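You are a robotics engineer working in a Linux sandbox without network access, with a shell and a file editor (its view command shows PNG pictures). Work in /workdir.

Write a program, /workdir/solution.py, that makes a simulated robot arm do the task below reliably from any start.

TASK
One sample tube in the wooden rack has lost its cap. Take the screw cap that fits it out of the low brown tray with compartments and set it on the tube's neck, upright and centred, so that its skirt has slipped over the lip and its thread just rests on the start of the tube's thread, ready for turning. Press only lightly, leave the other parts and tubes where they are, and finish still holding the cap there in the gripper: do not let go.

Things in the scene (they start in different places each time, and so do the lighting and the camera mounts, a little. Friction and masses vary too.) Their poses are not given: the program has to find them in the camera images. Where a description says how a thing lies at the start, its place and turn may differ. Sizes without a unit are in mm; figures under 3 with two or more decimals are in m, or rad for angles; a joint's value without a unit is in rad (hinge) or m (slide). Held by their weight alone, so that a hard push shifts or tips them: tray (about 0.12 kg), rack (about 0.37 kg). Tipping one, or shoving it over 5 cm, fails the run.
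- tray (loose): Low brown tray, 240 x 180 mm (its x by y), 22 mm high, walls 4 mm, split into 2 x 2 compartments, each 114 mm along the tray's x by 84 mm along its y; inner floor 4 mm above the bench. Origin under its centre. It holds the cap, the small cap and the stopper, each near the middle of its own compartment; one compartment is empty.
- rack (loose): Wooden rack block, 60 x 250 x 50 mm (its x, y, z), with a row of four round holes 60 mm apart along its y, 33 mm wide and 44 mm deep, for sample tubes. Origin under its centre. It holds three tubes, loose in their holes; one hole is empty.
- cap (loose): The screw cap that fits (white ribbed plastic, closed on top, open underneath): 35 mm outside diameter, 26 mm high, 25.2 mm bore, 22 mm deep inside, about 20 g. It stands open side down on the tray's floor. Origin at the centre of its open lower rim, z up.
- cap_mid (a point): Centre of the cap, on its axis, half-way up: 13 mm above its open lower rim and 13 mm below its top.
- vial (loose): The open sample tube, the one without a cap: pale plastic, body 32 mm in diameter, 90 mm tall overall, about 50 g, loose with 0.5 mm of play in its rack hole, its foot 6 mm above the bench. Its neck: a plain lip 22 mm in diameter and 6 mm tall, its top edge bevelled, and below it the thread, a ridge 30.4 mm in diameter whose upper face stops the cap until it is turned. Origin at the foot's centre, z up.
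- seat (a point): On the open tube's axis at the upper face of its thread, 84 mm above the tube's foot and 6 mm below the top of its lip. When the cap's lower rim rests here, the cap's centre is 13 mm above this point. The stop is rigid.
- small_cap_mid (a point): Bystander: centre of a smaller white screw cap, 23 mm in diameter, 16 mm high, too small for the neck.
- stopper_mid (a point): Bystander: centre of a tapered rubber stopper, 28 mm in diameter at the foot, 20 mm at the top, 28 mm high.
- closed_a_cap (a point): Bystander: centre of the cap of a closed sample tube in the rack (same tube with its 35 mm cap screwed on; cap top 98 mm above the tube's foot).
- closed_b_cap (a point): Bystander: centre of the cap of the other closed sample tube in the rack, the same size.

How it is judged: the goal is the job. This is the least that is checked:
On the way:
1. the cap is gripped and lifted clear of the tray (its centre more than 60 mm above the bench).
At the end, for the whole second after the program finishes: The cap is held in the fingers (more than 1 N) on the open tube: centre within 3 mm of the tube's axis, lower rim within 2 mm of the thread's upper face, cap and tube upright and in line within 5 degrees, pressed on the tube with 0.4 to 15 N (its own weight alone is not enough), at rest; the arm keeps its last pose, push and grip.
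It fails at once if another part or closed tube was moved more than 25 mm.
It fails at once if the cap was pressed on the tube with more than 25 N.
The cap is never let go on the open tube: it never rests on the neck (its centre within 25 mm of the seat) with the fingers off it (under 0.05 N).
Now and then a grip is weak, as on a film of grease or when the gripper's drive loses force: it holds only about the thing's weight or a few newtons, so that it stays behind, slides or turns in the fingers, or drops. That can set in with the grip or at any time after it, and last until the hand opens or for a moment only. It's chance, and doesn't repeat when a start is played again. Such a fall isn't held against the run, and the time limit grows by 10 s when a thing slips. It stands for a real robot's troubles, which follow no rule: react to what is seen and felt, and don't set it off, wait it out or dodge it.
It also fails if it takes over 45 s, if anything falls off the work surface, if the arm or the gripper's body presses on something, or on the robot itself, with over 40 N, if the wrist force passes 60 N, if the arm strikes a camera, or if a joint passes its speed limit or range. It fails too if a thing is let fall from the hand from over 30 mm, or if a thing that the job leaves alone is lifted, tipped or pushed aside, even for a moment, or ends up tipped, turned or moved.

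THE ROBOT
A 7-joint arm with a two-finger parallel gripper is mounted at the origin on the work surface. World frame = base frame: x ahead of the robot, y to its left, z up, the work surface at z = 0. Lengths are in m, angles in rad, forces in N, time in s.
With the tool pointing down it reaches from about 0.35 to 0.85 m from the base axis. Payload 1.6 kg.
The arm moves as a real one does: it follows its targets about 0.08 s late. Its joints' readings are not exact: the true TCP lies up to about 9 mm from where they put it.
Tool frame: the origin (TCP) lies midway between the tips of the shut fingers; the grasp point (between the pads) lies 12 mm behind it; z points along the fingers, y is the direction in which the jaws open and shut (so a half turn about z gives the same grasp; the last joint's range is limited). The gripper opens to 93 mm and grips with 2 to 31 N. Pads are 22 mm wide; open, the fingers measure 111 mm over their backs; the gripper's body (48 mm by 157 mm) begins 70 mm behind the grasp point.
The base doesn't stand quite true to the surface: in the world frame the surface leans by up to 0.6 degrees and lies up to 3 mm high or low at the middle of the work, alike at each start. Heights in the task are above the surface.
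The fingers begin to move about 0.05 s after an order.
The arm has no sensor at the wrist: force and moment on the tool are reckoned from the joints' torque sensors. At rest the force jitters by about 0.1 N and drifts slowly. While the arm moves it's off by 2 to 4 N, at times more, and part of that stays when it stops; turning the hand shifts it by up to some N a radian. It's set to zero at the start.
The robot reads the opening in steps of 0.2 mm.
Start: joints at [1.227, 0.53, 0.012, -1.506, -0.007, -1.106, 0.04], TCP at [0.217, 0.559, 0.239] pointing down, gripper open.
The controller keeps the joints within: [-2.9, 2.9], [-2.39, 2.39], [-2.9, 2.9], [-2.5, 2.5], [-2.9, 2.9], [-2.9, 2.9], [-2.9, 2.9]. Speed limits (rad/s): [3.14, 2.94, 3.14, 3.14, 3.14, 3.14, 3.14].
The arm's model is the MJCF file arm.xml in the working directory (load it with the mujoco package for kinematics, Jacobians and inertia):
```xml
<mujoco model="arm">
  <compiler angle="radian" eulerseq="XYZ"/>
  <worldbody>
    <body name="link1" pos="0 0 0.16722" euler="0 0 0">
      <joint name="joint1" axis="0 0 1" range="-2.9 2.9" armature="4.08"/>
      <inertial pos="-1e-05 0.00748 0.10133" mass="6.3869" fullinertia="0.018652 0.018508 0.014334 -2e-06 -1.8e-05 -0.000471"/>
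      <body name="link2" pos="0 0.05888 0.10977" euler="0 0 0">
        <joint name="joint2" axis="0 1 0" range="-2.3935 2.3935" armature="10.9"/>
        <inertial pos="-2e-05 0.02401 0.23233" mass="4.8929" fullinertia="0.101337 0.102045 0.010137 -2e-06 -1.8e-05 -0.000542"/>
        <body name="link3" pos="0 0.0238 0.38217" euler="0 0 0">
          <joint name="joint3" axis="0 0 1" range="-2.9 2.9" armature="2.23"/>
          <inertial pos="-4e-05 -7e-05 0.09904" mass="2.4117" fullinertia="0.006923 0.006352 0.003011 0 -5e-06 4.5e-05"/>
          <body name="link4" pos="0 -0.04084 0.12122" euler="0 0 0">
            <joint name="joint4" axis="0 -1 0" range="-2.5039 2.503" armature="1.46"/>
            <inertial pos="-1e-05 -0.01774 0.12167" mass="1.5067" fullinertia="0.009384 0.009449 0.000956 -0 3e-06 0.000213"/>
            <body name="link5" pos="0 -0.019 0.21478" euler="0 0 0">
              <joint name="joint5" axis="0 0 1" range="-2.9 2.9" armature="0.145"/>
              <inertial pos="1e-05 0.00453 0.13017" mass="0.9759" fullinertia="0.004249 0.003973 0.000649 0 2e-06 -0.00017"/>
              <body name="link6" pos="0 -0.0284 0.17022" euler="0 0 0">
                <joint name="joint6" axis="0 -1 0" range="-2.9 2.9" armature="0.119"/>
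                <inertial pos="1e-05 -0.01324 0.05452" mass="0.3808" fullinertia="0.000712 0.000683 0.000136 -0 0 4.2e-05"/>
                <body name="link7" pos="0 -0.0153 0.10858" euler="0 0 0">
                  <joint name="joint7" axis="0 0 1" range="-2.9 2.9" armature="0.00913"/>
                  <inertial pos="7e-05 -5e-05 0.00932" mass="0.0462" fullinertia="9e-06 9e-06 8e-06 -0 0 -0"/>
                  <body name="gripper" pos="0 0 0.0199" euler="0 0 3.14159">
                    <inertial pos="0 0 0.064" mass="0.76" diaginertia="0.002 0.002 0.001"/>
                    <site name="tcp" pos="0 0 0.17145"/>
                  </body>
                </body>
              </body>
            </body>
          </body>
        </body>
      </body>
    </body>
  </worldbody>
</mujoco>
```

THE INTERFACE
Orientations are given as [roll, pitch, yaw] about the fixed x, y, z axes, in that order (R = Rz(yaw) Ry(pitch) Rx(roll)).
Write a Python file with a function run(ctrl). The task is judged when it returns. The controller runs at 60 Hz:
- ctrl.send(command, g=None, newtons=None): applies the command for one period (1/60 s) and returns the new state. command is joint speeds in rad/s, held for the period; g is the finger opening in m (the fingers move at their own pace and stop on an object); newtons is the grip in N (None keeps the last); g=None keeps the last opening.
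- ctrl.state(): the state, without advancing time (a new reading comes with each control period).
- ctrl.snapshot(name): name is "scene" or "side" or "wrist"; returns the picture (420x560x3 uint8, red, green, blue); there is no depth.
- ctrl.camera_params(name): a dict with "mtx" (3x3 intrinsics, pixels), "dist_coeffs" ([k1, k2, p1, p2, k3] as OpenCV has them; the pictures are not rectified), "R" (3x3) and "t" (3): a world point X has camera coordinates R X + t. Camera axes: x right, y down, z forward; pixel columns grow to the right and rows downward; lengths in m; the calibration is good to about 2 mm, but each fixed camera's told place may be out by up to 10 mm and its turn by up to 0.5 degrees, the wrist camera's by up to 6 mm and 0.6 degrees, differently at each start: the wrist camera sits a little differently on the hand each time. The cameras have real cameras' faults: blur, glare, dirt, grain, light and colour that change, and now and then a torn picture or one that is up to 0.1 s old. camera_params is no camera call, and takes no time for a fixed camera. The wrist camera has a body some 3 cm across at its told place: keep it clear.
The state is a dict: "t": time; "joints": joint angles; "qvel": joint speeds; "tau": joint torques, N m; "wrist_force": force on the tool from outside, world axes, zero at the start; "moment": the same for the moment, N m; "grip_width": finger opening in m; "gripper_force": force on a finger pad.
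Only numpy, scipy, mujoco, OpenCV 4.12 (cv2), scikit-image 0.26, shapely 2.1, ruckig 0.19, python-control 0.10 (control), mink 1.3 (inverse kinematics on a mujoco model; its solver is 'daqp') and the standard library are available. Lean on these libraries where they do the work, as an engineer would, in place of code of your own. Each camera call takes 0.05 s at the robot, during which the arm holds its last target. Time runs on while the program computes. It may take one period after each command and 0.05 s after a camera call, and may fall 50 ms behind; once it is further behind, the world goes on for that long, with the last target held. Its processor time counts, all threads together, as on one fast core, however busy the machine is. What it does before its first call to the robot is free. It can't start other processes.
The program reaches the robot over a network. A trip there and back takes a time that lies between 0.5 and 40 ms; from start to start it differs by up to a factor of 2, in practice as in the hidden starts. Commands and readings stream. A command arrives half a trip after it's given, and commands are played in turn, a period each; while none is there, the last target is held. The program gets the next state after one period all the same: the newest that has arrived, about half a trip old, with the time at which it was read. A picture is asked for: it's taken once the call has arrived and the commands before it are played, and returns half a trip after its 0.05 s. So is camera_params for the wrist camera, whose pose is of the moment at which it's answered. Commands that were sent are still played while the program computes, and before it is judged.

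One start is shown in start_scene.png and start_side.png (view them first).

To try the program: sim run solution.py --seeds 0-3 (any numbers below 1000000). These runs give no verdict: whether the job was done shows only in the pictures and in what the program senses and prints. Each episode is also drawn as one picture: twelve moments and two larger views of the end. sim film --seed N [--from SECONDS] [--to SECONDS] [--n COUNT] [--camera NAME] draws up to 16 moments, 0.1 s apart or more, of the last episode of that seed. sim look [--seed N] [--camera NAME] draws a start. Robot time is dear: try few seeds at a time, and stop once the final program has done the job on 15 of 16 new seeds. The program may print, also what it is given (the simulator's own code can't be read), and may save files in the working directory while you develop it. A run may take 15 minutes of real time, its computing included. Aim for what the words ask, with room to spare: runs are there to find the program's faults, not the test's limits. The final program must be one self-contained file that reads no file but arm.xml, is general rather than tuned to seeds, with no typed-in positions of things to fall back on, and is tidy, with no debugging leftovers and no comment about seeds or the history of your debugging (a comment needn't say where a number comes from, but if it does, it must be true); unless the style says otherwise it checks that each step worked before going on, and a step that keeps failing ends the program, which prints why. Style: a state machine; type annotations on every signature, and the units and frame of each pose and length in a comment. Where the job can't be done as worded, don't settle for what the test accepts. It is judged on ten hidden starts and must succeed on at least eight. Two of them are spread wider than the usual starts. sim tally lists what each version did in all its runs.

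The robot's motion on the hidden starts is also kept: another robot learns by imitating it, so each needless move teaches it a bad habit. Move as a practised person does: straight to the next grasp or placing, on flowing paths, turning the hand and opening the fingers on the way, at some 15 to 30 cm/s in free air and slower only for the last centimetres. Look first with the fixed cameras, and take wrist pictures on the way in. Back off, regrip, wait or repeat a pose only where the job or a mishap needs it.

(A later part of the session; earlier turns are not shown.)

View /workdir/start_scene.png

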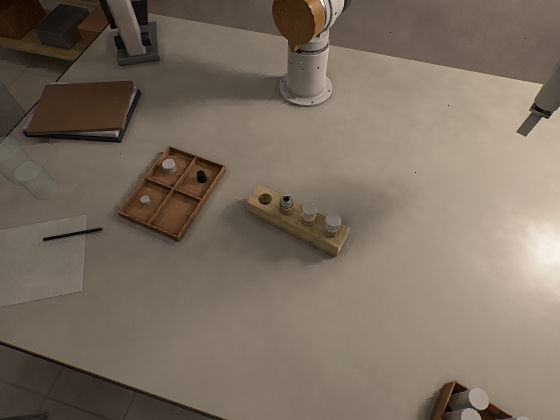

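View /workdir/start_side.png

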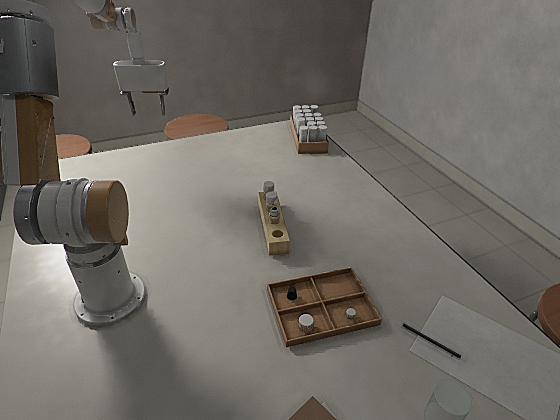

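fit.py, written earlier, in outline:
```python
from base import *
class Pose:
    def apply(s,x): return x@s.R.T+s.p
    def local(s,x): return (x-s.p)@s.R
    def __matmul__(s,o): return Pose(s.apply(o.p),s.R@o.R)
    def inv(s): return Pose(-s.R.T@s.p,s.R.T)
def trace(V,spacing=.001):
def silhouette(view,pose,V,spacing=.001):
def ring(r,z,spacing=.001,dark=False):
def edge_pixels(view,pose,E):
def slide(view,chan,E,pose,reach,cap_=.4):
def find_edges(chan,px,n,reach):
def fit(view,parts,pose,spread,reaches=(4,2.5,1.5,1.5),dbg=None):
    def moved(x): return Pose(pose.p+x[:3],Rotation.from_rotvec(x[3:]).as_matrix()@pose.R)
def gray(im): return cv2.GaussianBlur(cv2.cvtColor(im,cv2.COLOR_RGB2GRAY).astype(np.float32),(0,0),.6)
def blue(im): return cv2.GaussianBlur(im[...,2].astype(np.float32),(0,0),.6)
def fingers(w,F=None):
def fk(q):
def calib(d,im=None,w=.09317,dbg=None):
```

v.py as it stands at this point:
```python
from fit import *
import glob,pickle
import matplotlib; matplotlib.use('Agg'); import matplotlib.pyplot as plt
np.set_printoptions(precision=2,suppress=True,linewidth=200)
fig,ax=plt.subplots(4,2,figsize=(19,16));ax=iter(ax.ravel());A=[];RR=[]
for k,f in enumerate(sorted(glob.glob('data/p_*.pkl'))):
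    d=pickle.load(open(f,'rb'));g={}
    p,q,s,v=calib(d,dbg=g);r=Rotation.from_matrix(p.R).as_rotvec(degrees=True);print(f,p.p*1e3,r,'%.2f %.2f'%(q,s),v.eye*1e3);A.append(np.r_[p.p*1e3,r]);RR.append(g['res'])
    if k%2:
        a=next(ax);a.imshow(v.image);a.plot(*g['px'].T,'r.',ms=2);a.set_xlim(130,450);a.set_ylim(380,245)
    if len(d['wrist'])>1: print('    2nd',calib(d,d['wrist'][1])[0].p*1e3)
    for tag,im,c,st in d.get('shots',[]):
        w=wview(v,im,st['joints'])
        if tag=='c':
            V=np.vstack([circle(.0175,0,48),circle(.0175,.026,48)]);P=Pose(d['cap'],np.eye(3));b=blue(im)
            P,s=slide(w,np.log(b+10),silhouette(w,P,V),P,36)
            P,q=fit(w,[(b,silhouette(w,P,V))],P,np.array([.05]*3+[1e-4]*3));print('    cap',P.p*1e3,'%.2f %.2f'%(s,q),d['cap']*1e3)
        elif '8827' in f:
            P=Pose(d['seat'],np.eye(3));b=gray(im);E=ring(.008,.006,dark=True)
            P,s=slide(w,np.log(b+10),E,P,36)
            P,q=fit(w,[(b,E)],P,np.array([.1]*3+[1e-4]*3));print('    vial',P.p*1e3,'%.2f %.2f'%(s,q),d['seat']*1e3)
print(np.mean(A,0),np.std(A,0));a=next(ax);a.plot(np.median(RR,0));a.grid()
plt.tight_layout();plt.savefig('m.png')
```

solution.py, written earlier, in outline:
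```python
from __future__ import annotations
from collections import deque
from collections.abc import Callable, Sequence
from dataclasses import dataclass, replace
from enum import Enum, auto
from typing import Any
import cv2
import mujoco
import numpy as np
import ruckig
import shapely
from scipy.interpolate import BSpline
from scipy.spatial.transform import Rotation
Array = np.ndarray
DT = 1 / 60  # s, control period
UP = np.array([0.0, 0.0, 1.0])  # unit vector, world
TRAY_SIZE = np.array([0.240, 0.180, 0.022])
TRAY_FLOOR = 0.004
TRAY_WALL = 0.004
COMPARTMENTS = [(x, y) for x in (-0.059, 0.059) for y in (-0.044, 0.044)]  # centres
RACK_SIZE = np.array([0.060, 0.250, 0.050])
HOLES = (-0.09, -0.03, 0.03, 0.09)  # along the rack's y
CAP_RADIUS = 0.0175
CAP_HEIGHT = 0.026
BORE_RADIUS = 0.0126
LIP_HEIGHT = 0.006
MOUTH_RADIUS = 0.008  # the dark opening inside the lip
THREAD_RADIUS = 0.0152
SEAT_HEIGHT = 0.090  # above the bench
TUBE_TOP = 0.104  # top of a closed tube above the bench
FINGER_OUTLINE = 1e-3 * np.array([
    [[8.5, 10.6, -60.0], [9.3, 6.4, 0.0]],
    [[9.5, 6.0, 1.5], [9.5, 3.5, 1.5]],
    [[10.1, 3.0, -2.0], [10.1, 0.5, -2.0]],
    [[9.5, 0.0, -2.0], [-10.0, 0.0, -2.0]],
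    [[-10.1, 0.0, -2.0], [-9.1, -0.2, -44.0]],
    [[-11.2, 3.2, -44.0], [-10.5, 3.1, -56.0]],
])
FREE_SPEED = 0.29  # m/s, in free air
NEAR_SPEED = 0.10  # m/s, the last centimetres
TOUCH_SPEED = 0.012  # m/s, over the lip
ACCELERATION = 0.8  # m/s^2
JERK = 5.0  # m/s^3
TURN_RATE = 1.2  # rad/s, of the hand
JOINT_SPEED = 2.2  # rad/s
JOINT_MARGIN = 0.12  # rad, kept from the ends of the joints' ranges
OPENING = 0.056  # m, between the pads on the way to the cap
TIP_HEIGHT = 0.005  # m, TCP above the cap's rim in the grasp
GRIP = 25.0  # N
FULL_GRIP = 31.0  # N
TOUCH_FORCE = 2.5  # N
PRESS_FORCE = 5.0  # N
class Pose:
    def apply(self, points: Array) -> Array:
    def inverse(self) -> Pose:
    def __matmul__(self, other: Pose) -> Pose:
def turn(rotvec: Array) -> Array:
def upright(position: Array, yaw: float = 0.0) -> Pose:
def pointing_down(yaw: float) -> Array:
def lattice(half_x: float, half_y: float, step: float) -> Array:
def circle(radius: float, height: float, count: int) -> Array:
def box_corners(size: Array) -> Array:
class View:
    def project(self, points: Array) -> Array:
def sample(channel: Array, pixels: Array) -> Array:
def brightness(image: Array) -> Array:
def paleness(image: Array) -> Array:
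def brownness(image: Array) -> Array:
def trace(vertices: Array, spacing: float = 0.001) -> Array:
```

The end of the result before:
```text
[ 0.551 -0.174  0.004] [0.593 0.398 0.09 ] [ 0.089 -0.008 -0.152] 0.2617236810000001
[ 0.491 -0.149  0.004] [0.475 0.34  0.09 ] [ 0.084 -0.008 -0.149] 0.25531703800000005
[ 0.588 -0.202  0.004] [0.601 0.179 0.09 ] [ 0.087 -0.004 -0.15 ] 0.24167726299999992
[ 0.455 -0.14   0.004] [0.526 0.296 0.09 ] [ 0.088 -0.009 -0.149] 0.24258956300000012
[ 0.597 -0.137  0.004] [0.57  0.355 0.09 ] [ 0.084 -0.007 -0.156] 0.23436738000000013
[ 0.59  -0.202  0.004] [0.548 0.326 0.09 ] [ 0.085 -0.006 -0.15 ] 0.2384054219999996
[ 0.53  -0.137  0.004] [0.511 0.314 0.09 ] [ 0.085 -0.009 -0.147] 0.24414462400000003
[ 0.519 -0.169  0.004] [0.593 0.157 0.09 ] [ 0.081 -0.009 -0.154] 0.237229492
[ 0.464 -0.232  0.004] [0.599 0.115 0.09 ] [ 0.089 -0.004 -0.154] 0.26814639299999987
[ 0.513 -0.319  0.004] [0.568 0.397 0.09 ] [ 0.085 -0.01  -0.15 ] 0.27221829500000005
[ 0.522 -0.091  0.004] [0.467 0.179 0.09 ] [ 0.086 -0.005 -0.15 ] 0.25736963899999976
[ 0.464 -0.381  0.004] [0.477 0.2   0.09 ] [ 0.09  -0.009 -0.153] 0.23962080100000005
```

```bash
cd /workdir; sim run dev.py --seeds 0-2
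cat > pl.py <<'E'
import sys,glob,pickle,numpy as np,cv2
from fit import fk
import matplotlib; matplotlib.use('Agg'); import matplotlib.pyplot as plt
F=[f for a in sys.argv[2:] for f in sorted(glob.glob(f'rec/{a}*.pkl'))];span=float(sys.argv[1])
fig,ax=plt.subplots(4,len(F),figsize=(19,12),squeeze=False);rows=[]
for k,f in enumerate(F):
    ev=pickle.load(open(f,'rb'));S=[e for e in ev if e[0]=='send']
    q=ev[0][1]['joints']+np.cumsum([e[1] for e in S],0)/60;t=np.array([e[4]['t'] for e in S]);m=t>t[-1]-span
    c=np.array([fk(x).p for x in q])*1e3;p=np.array([fk(e[4]['joints']).p for e in S])*1e3
    ax[0,k].plot(t[m],(p-p[-1])[m]);ax[0,k].set_prop_cycle(None);ax[0,k].plot(t[m],(c-p[-1])[m],'--');ax[0,k].set_ylim(-5,10);ax[0,k].set_title(f)
    ax[1,k].plot(t[m],np.array([e[4]['wrist_force'] for e in S])[m])
    ax[2,k].plot(t,[e[4]['gripper_force'] for e in S]);ax[2,k].plot(t,[e[4]['grip_width']*1e3 for e in S]);ax[2,k].set_ylim(-1,60)
    ax[3,k].plot(t[3:],np.linalg.norm(p[3:]-p[:-3],axis=1)/np.maximum(t[3:]-t[:-3],1e-3))
    ims=[cv2.resize(e[2][140:340,210:370],None,fx=2,fy=2,interpolation=cv2.INTER_CUBIC) for e in ev if e[0]=='snap' and e[1]=='wrist'][1:][-6:]
    rows.append(np.hstack(ims+[ims[0]*0]*(6-len(ims))))
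for a in ax.ravel(): a.grid()
plt.tight_layout();plt.savefig('m.png');cv2.imwrite('m2.png',np.vstack(rows)[...,::-1])
E
python pl.py 5 a_
```

View /workdir/m.png

View /workdir/m2.png

```text
seed 0: ran (14.19 s, 0.26 s of it while the program computed)
  peaks (forces smoothed over 0.04 s; joint_speed as a share of its limit): {'wrist_N': 11.69, 'joint_speed': 0.24}
  printed:
    cap [ 470.7 -134.1    2.3] 0.99 0.75
    cap [ 469.9 -134.9    1.5] 0.99 0.55
    cap [-0.8  0.2  6.9] 0.7 0.64
    cap [-2.9  0.2 11. ] 0.38 0.59
    seat [533.8 301.8  86.2] 1.0 0.82
    cap [-2.9  0.2 10.9] 0.38 0.59
    seat [533.9 301.8  86.2] 1.0 0.78
    touch 40 [-0.03  0.14 -5.5 ]
    end [-0.07  0.44 -5.57] 5.559077782831773
    cap [-1.3  0.4  8.4] 0.49 0.54
    rec a_5397
seed 1: ran (14.42 s, 0.26 s of it while the program computed)
  peaks (forces smoothed over 0.04 s; joint_speed as a share of its limit): {'wrist_N': 12.52, 'joint_speed': 0.25}
  printed:
    cap [ 5.918e+02 -1.961e+02 -1.000e-01] 0.9 0.76
    cap [ 592.1 -195.4    1.9] 0.83 0.51
    cap [-0.6  0.4  4.7] 0.74 0.51
    cap [-1.7  0.2  8.2] 0.41 0.41
    seat [600.6 191.4  82.8] 1.0 0.76
    cap [-1.9  0.3  8.4] 0.4 0.41
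    seat [600.7 191.4  82.8] 1.0 0.78
    touch 35 [ 0.09  0.29 -6.66]
    end [-0.06  0.29 -6.72] 4.92294678817274
    cap [-1.1  0.1  7.3] 0.42 0.49
    rec a_9831
seed 2: ran (14.74 s, 0.27 s of it while the program computed)
  peaks (forces smoothed over 0.04 s; joint_speed as a share of its limit): {'wrist_N': 10.37, 'joint_speed': 0.24}
  printed:
    cap [ 5.529e+02 -1.841e+02  5.000e-01] 1.0 0.75
    cap [ 552.7 -184.6    0.9] 0.95 0.54
    cap [-0.3  0.   5.3] 0.96 0.64
    cap [-0.4 -0.1  5.5] 0.88 0.65
    seat [587.3 390.3  87.9] 1.0 0.78
    cap [-0.5 -0.1  5.7] 0.88 0.64
    seat [587.4 390.4  87.6] 1.0 0.76
    touch 45 [-0.14  0.31 -4.51]
    end [-0.18  0.36 -4.54] 3.9364718838094945
    cap [1.6 0.  3.4] 0.8 0.57
    rec a_6652
seed 0 drawn, picture: /workdir/pics/film_15_0.png
seed 1 drawn, picture: /workdir/pics/film_15_1.png
seed 2 drawn, picture: /workdir/pics/film_15_2.png
3 run
```

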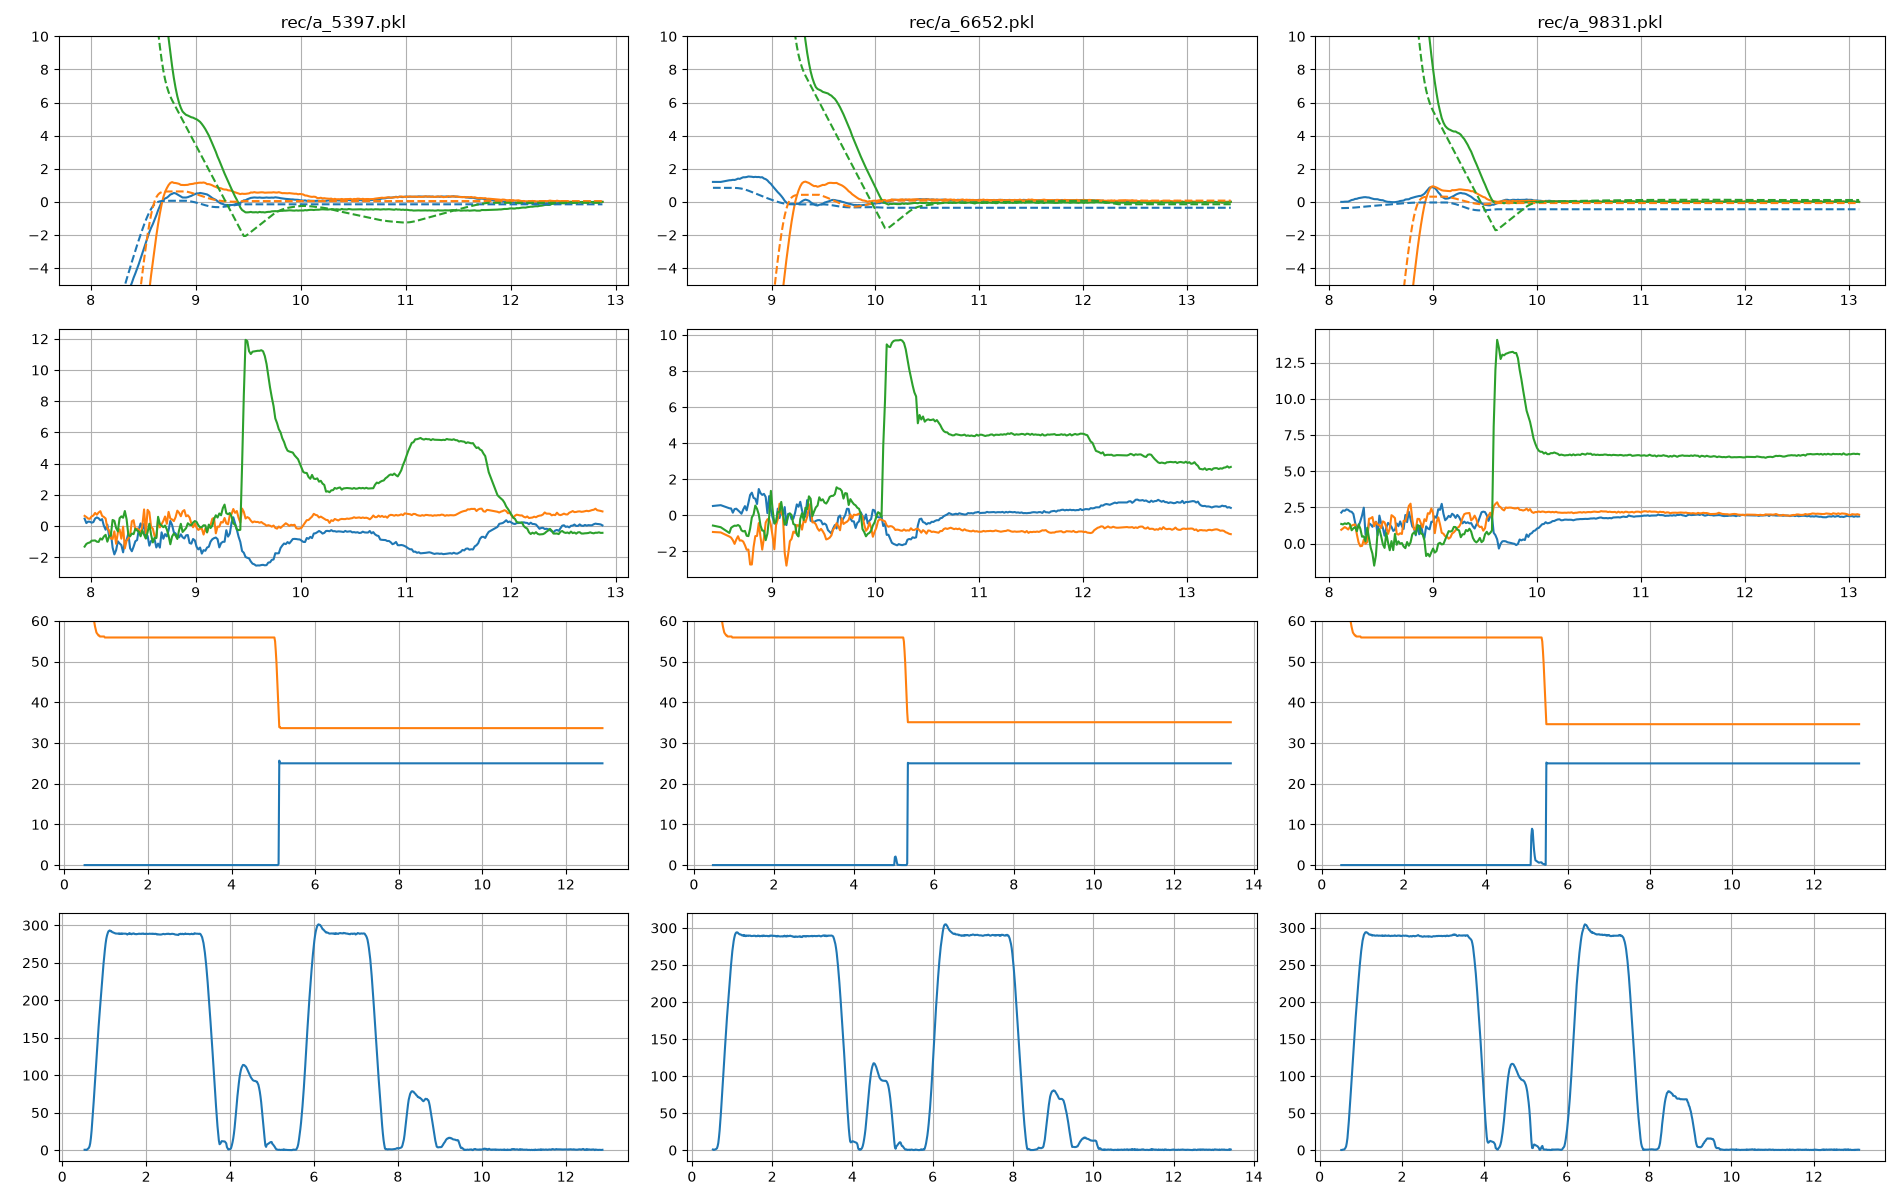

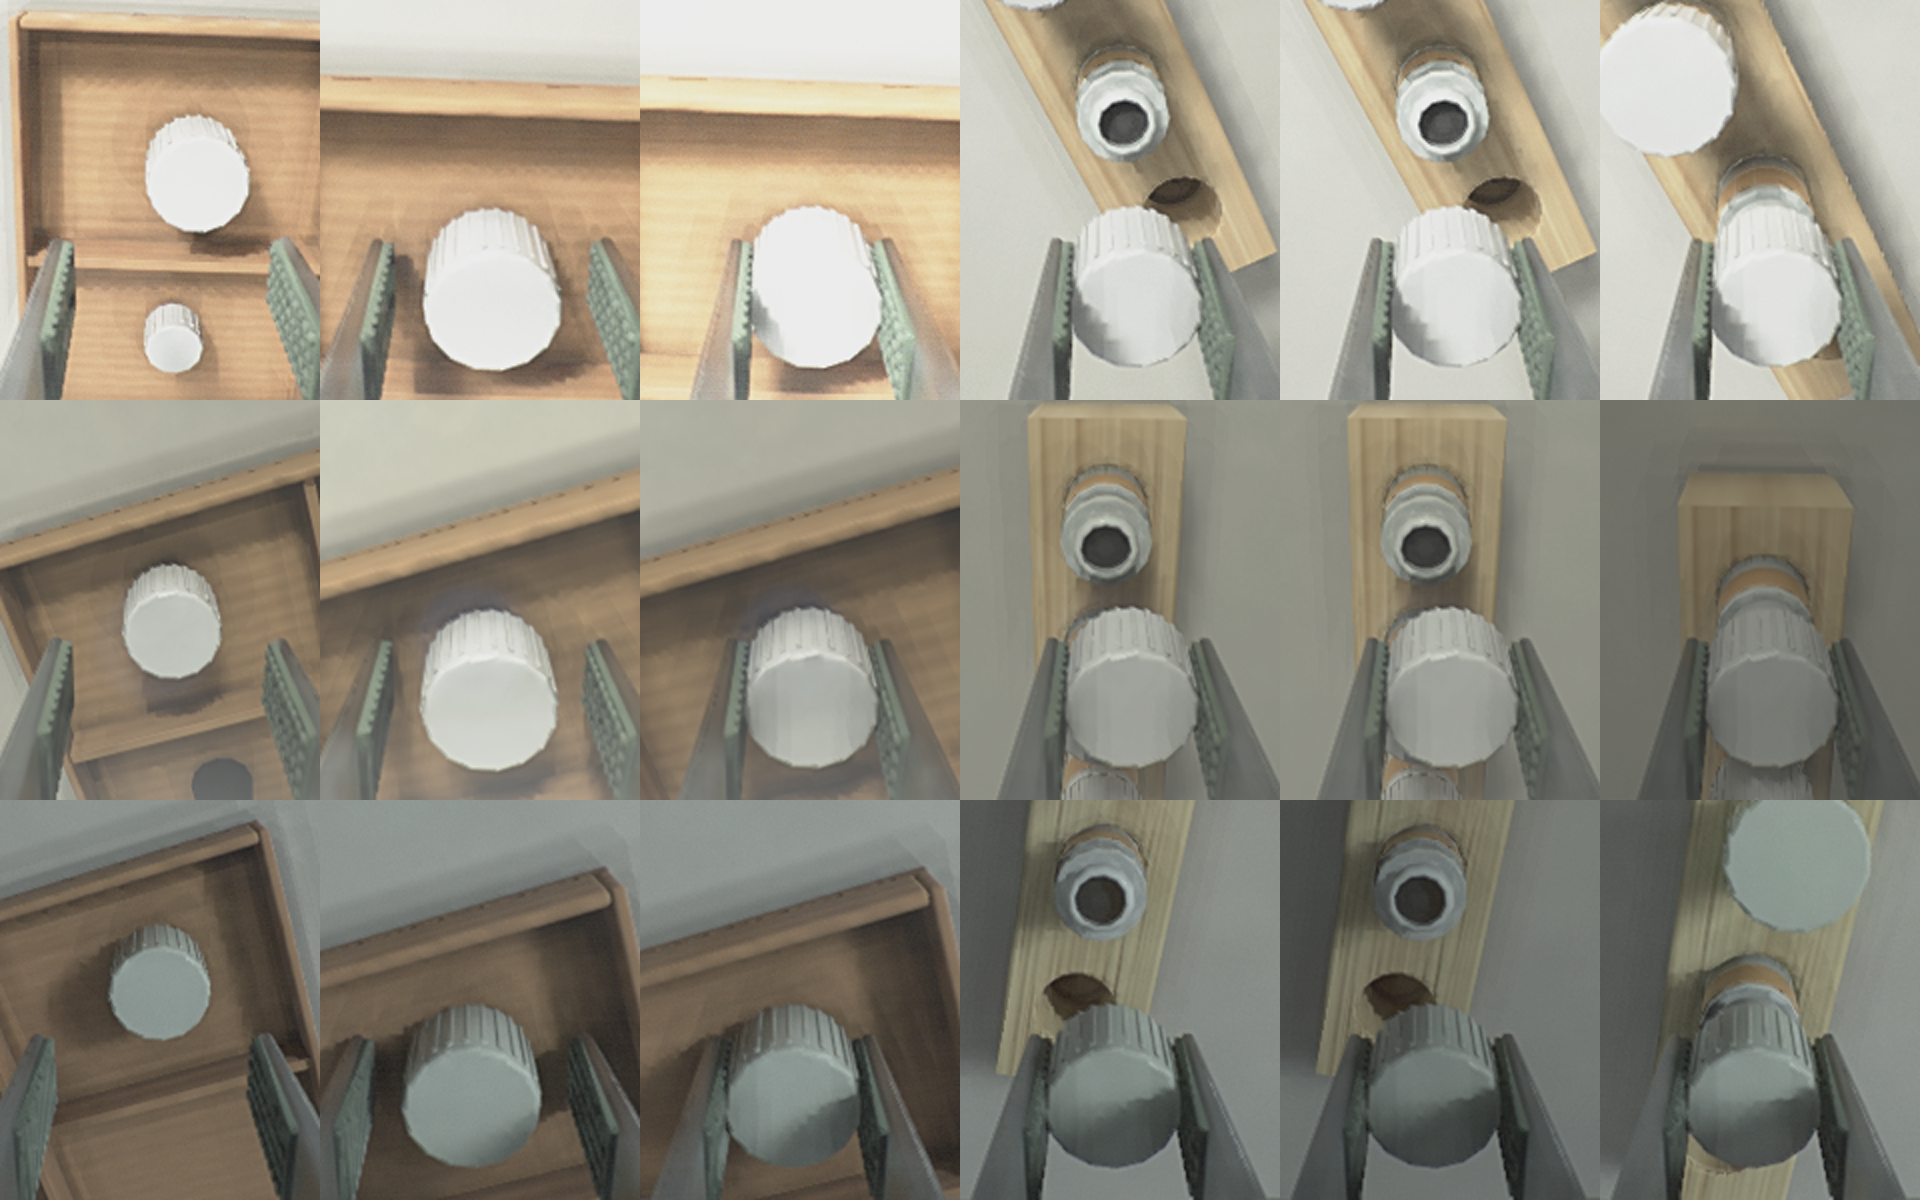

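```bash
cd /workdir; cat > ld.py <<'E'
from solution import *
import solution as S, glob,pickle,time,sys
from fit import fk as _fk
import matplotlib; matplotlib.use('Agg'); import matplotlib.pyplot as plt
np.set_printoptions(precision=1,suppress=True,linewidth=200);cv2.setNumThreads(1)
def fk(q): p=_fk(q);return Pose(p.p,p.R)
def load(f):
    ev=pickle.load(open(f,'rb'));par={};im={};shots=[]
    for i,e in enumerate(ev):
        if e[0]=='par': par.setdefault(e[1],e[2])
        if e[0]=='snap':
            if e[1]=='wrist' and 'wrist' in im:
                nx=next((x[4] for x in ev[i:] if x[0]=='send'),e[3]);shots.append((e[2],fk(e[3]['joints']),e[3],nx))
            im.setdefault(e[1],e[2])
    V={n:View(im[n],par[n]['mtx'],par[n]['dist_coeffs'],Pose(par[n]['t'],par[n]['R'])) for n in im}
    w=V['wrist'];eye=calibrate_on_fingers(replace(w,to_camera=w.to_camera@fk(ev[0][1]['joints'])),.09317)
    return ev,V,eye,[(replace(eye,image=i,to_camera=eye.to_camera@T.inverse()),T,st,nx) for i,T,st,nx in shots]
E
cat > v.py <<'E'
from ld import *
fig,ax=plt.subplots(3,2,figsize=(16,20))
for k,f in enumerate(sorted(glob.glob('rec/a_*'))):
    ev,V,eye,sh=load(f);fx=[V['scene'],V['side']];print(f,[(round(s[2]['t'],3),round(s[3]['t'],3)) for s in sh])
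    tray,c0=find_in_box(fx,TRAY_SIZE,cap_spots);rack,s0=find_in_box(fx,RACK_SIZE,seat_spots)
    Z=[(fk(e[4]['joints']).p[2]*1e3,e[4]['wrist_force'][2],e[4]['gripper_force']) for e in ev if e[0]=='send' and e[4]['t']<sh[1][2]['t']];print(np.array(Z[-8:]).T)
    cap=locate_cap(sh[0][0],upright(c0),40)
    for r,rt in((.0175,.0175),(.0172,.0172),(.017,.017)):
        Sx=np.vstack([circle(r,0,48),circle(rt,.026,48)]);print(r,*[fit_edges(v,[(paleness(v.image),silhouette(v,cap,Sx))],cap,PLACE_ONLY)[0].p*1e3 for v,*_ in sh[:3]])
    for v,*_ in sh[:2]:
        T=Pose(tray.p+cap.p-c0,tray.R);E=silhouette(v,T,box_corners(TRAY_SIZE),.003);px=v.project(T.apply(E[:,0]));E=E[(px[:,0]>8)&(px[:,0]<552)&(px[:,1]>8)&((px[:,1]<245)|((abs(px[:,0]-290)>150)&(px[:,1]<330)))]
        sm=cv2.GaussianBlur(v.image.astype(np.float32),(0,0),.7)+4;b=np.log(sm[...,0]/sm[...,2])
        T,q=fit_edges(v,[(b,E)],T,[.02]*3+[.005,.005,.05],(10,6,3,2));print('tray floor at cap',T.apply(T.inverse().apply(cap.p)*[1,1,0]+UP*.004)[2]*1e3,q)
    seat=locate_seat(sh[3][0],s0)
    for a,(v,Tt,*_) in zip(ax[k],(sh[3],sh[5])):
        T=Pose(rack.p+seat-s0,rack.R);E=silhouette(v,T,box_corners(RACK_SIZE),.002);px=v.project(T.apply(E[:,0]));E=E[(px[:,1]>8)&(px[:,1]<245)]
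        sm=cv2.GaussianBlur(v.image.astype(np.float32),(0,0),.7)+4;b=np.log(sm[...,0]/sm[...,2])
        T,q=fit_edges(v,[(b,E)],T,[.03]*3+[.003,.003,.05],(8,5,3,2));print('rack',T.apply([0,min(HOLES,key=lambda h:abs(h-rack.inverse().apply(s0)[1])),.09])*1e3,q,'tcp',Tt.p*1e3)
        a.imshow(v.image,interpolation='bicubic');a.plot(*v.project(T.apply(E[:,0])).T,'r.',ms=2);a.set_xlim(220,360);a.set_ylim(280,160)
plt.tight_layout();plt.savefig('m.png')
E
python v.py
```

View /workdir/m.png

View /workdir/pics/film_15_1.png

```text
rec/a_5397.pkl [(3.858, 3.875), (4.942, 4.958), (5.425, 5.442), (7.842, 7.858), (7.925, 7.942), (11.858, 11.875)]
[[ 7.6  7.   6.6  6.4  6.3  6.3  6.4  6.5]
 [-1.6 -0.7 -1.1 -0.7 -0.7 -0.3 -0.6 -0.8]
 [ 0.   0.   0.   0.   0.   0.   0.   0. ]]
cap [ 470.7 -134.1    2.4] 0.99 0.77
0.0175 [ 470.7 -134.2    2.1] [ 469.8 -134.9    1.2] [ 471.1 -135.6    0.3]
0.0172 [ 470.8 -132.9    5.2] [ 470.2 -133.8    3. ] [ 471.3 -134.5    2.1]
0.017 [ 470.9 -132.2    6.9] [ 470.4 -133.1    4.1] [ 471.4 -133.8    3.3]
tray floor at cap 3.874111716838929 0.9477124183006536
tray floor at cap 13.452829193628991 0.9662921348314607
seat [533.9 302.   86.9] 1.0 0.78
rack [534.9 302.4  95.3] 0.9949748743718593 tcp [523.1 270.9 128.4]
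rack [535.2 296.4  96. ] 0.7363636363636363 tcp [534.  302.2  98.6]
rec/a_6652.pkl [(4.075, 4.092), (5.15, 5.167), (5.633, 5.65), (8.492, 8.508), (8.575, 8.592), (12.408, 12.425)]
[[ 5.7  5.1  4.8  4.6  4.5  4.6  4.6  4.7]
 [-0.1 -0.2 -0.7  3.1  3.8  2.6  1.1 -0.5]
 [ 0.   0.   0.   2.   2.1  1.5  0.6  0.1]]
cap [ 552.9 -184.2    0.2] 1.0 0.76
0.0175 [ 552.9 -184.1    0.4] [ 552.6 -184.6    0.9] [ 553.3 -184.7    0.4]
0.0172 [ 553.  -182.7    3.2] [ 552.8 -183.     3.2] [ 553.4 -183.8    1.9]
0.017 [ 553.1 -182.2    4.5] [ 552.7 -182.8    3.6] [ 553.4 -183.     3.1]
tray floor at cap 4.607691798417646 1.0
tray floor at cap -0.5561085258501495 1.0
seat [587.6 391.7  92.5] 1.0 0.78
rack [588.2 393.9  96.4] 0.9935897435897436 tcp [588.8 363.8 126.8]
rack [587.9 393.9  96.3] 0.9827586206896551 tcp [587.6 390.3  97.5]
rec/a_9831.pkl [(4.208, 4.225), (5.275, 5.292), (5.758, 5.775), (7.975, 7.992), (8.05, 8.067), (12.083, 12.1)]
[[ 5.1  4.7  4.5  4.5  4.5  4.6  4.7  4.8]
 [ 0.5 14.5 19.5 18.4 13.5  8.9  6.1  3.9]
 [ 0.   7.1  8.9  8.5  5.9  3.7  2.2  1.2]]
cap [ 591.8 -196.     0. ] 0.9 0.75
0.0175 [ 591.8 -196.    -0.1] [ 591.9 -196.4    0.5] [ 592.3 -197.5   -0.8]
0.0172 [ 591.8 -194.8    2.9] [ 591.7 -195.7    1.7] [ 592.4 -196.1    1.4]
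0.017 [ 591.8 -193.9    4.9] [ 591.9 -194.4    3.5] [ 592.4 -195.4    2.4]
tray floor at cap 1.6504139809377876 0.9652777777777778
tray floor at cap 7.616182197392611 0.967741935483871
seat [600.8 191.9  85.5] 1.0 0.8
rack [600.9 193.9  95.6] 0.9720670391061452 tcp [600.3 151.7 125.4]
rack [600.3 194.   95.6] 0.8774193548387097 tcp [600.4 191.7  94.2]
```

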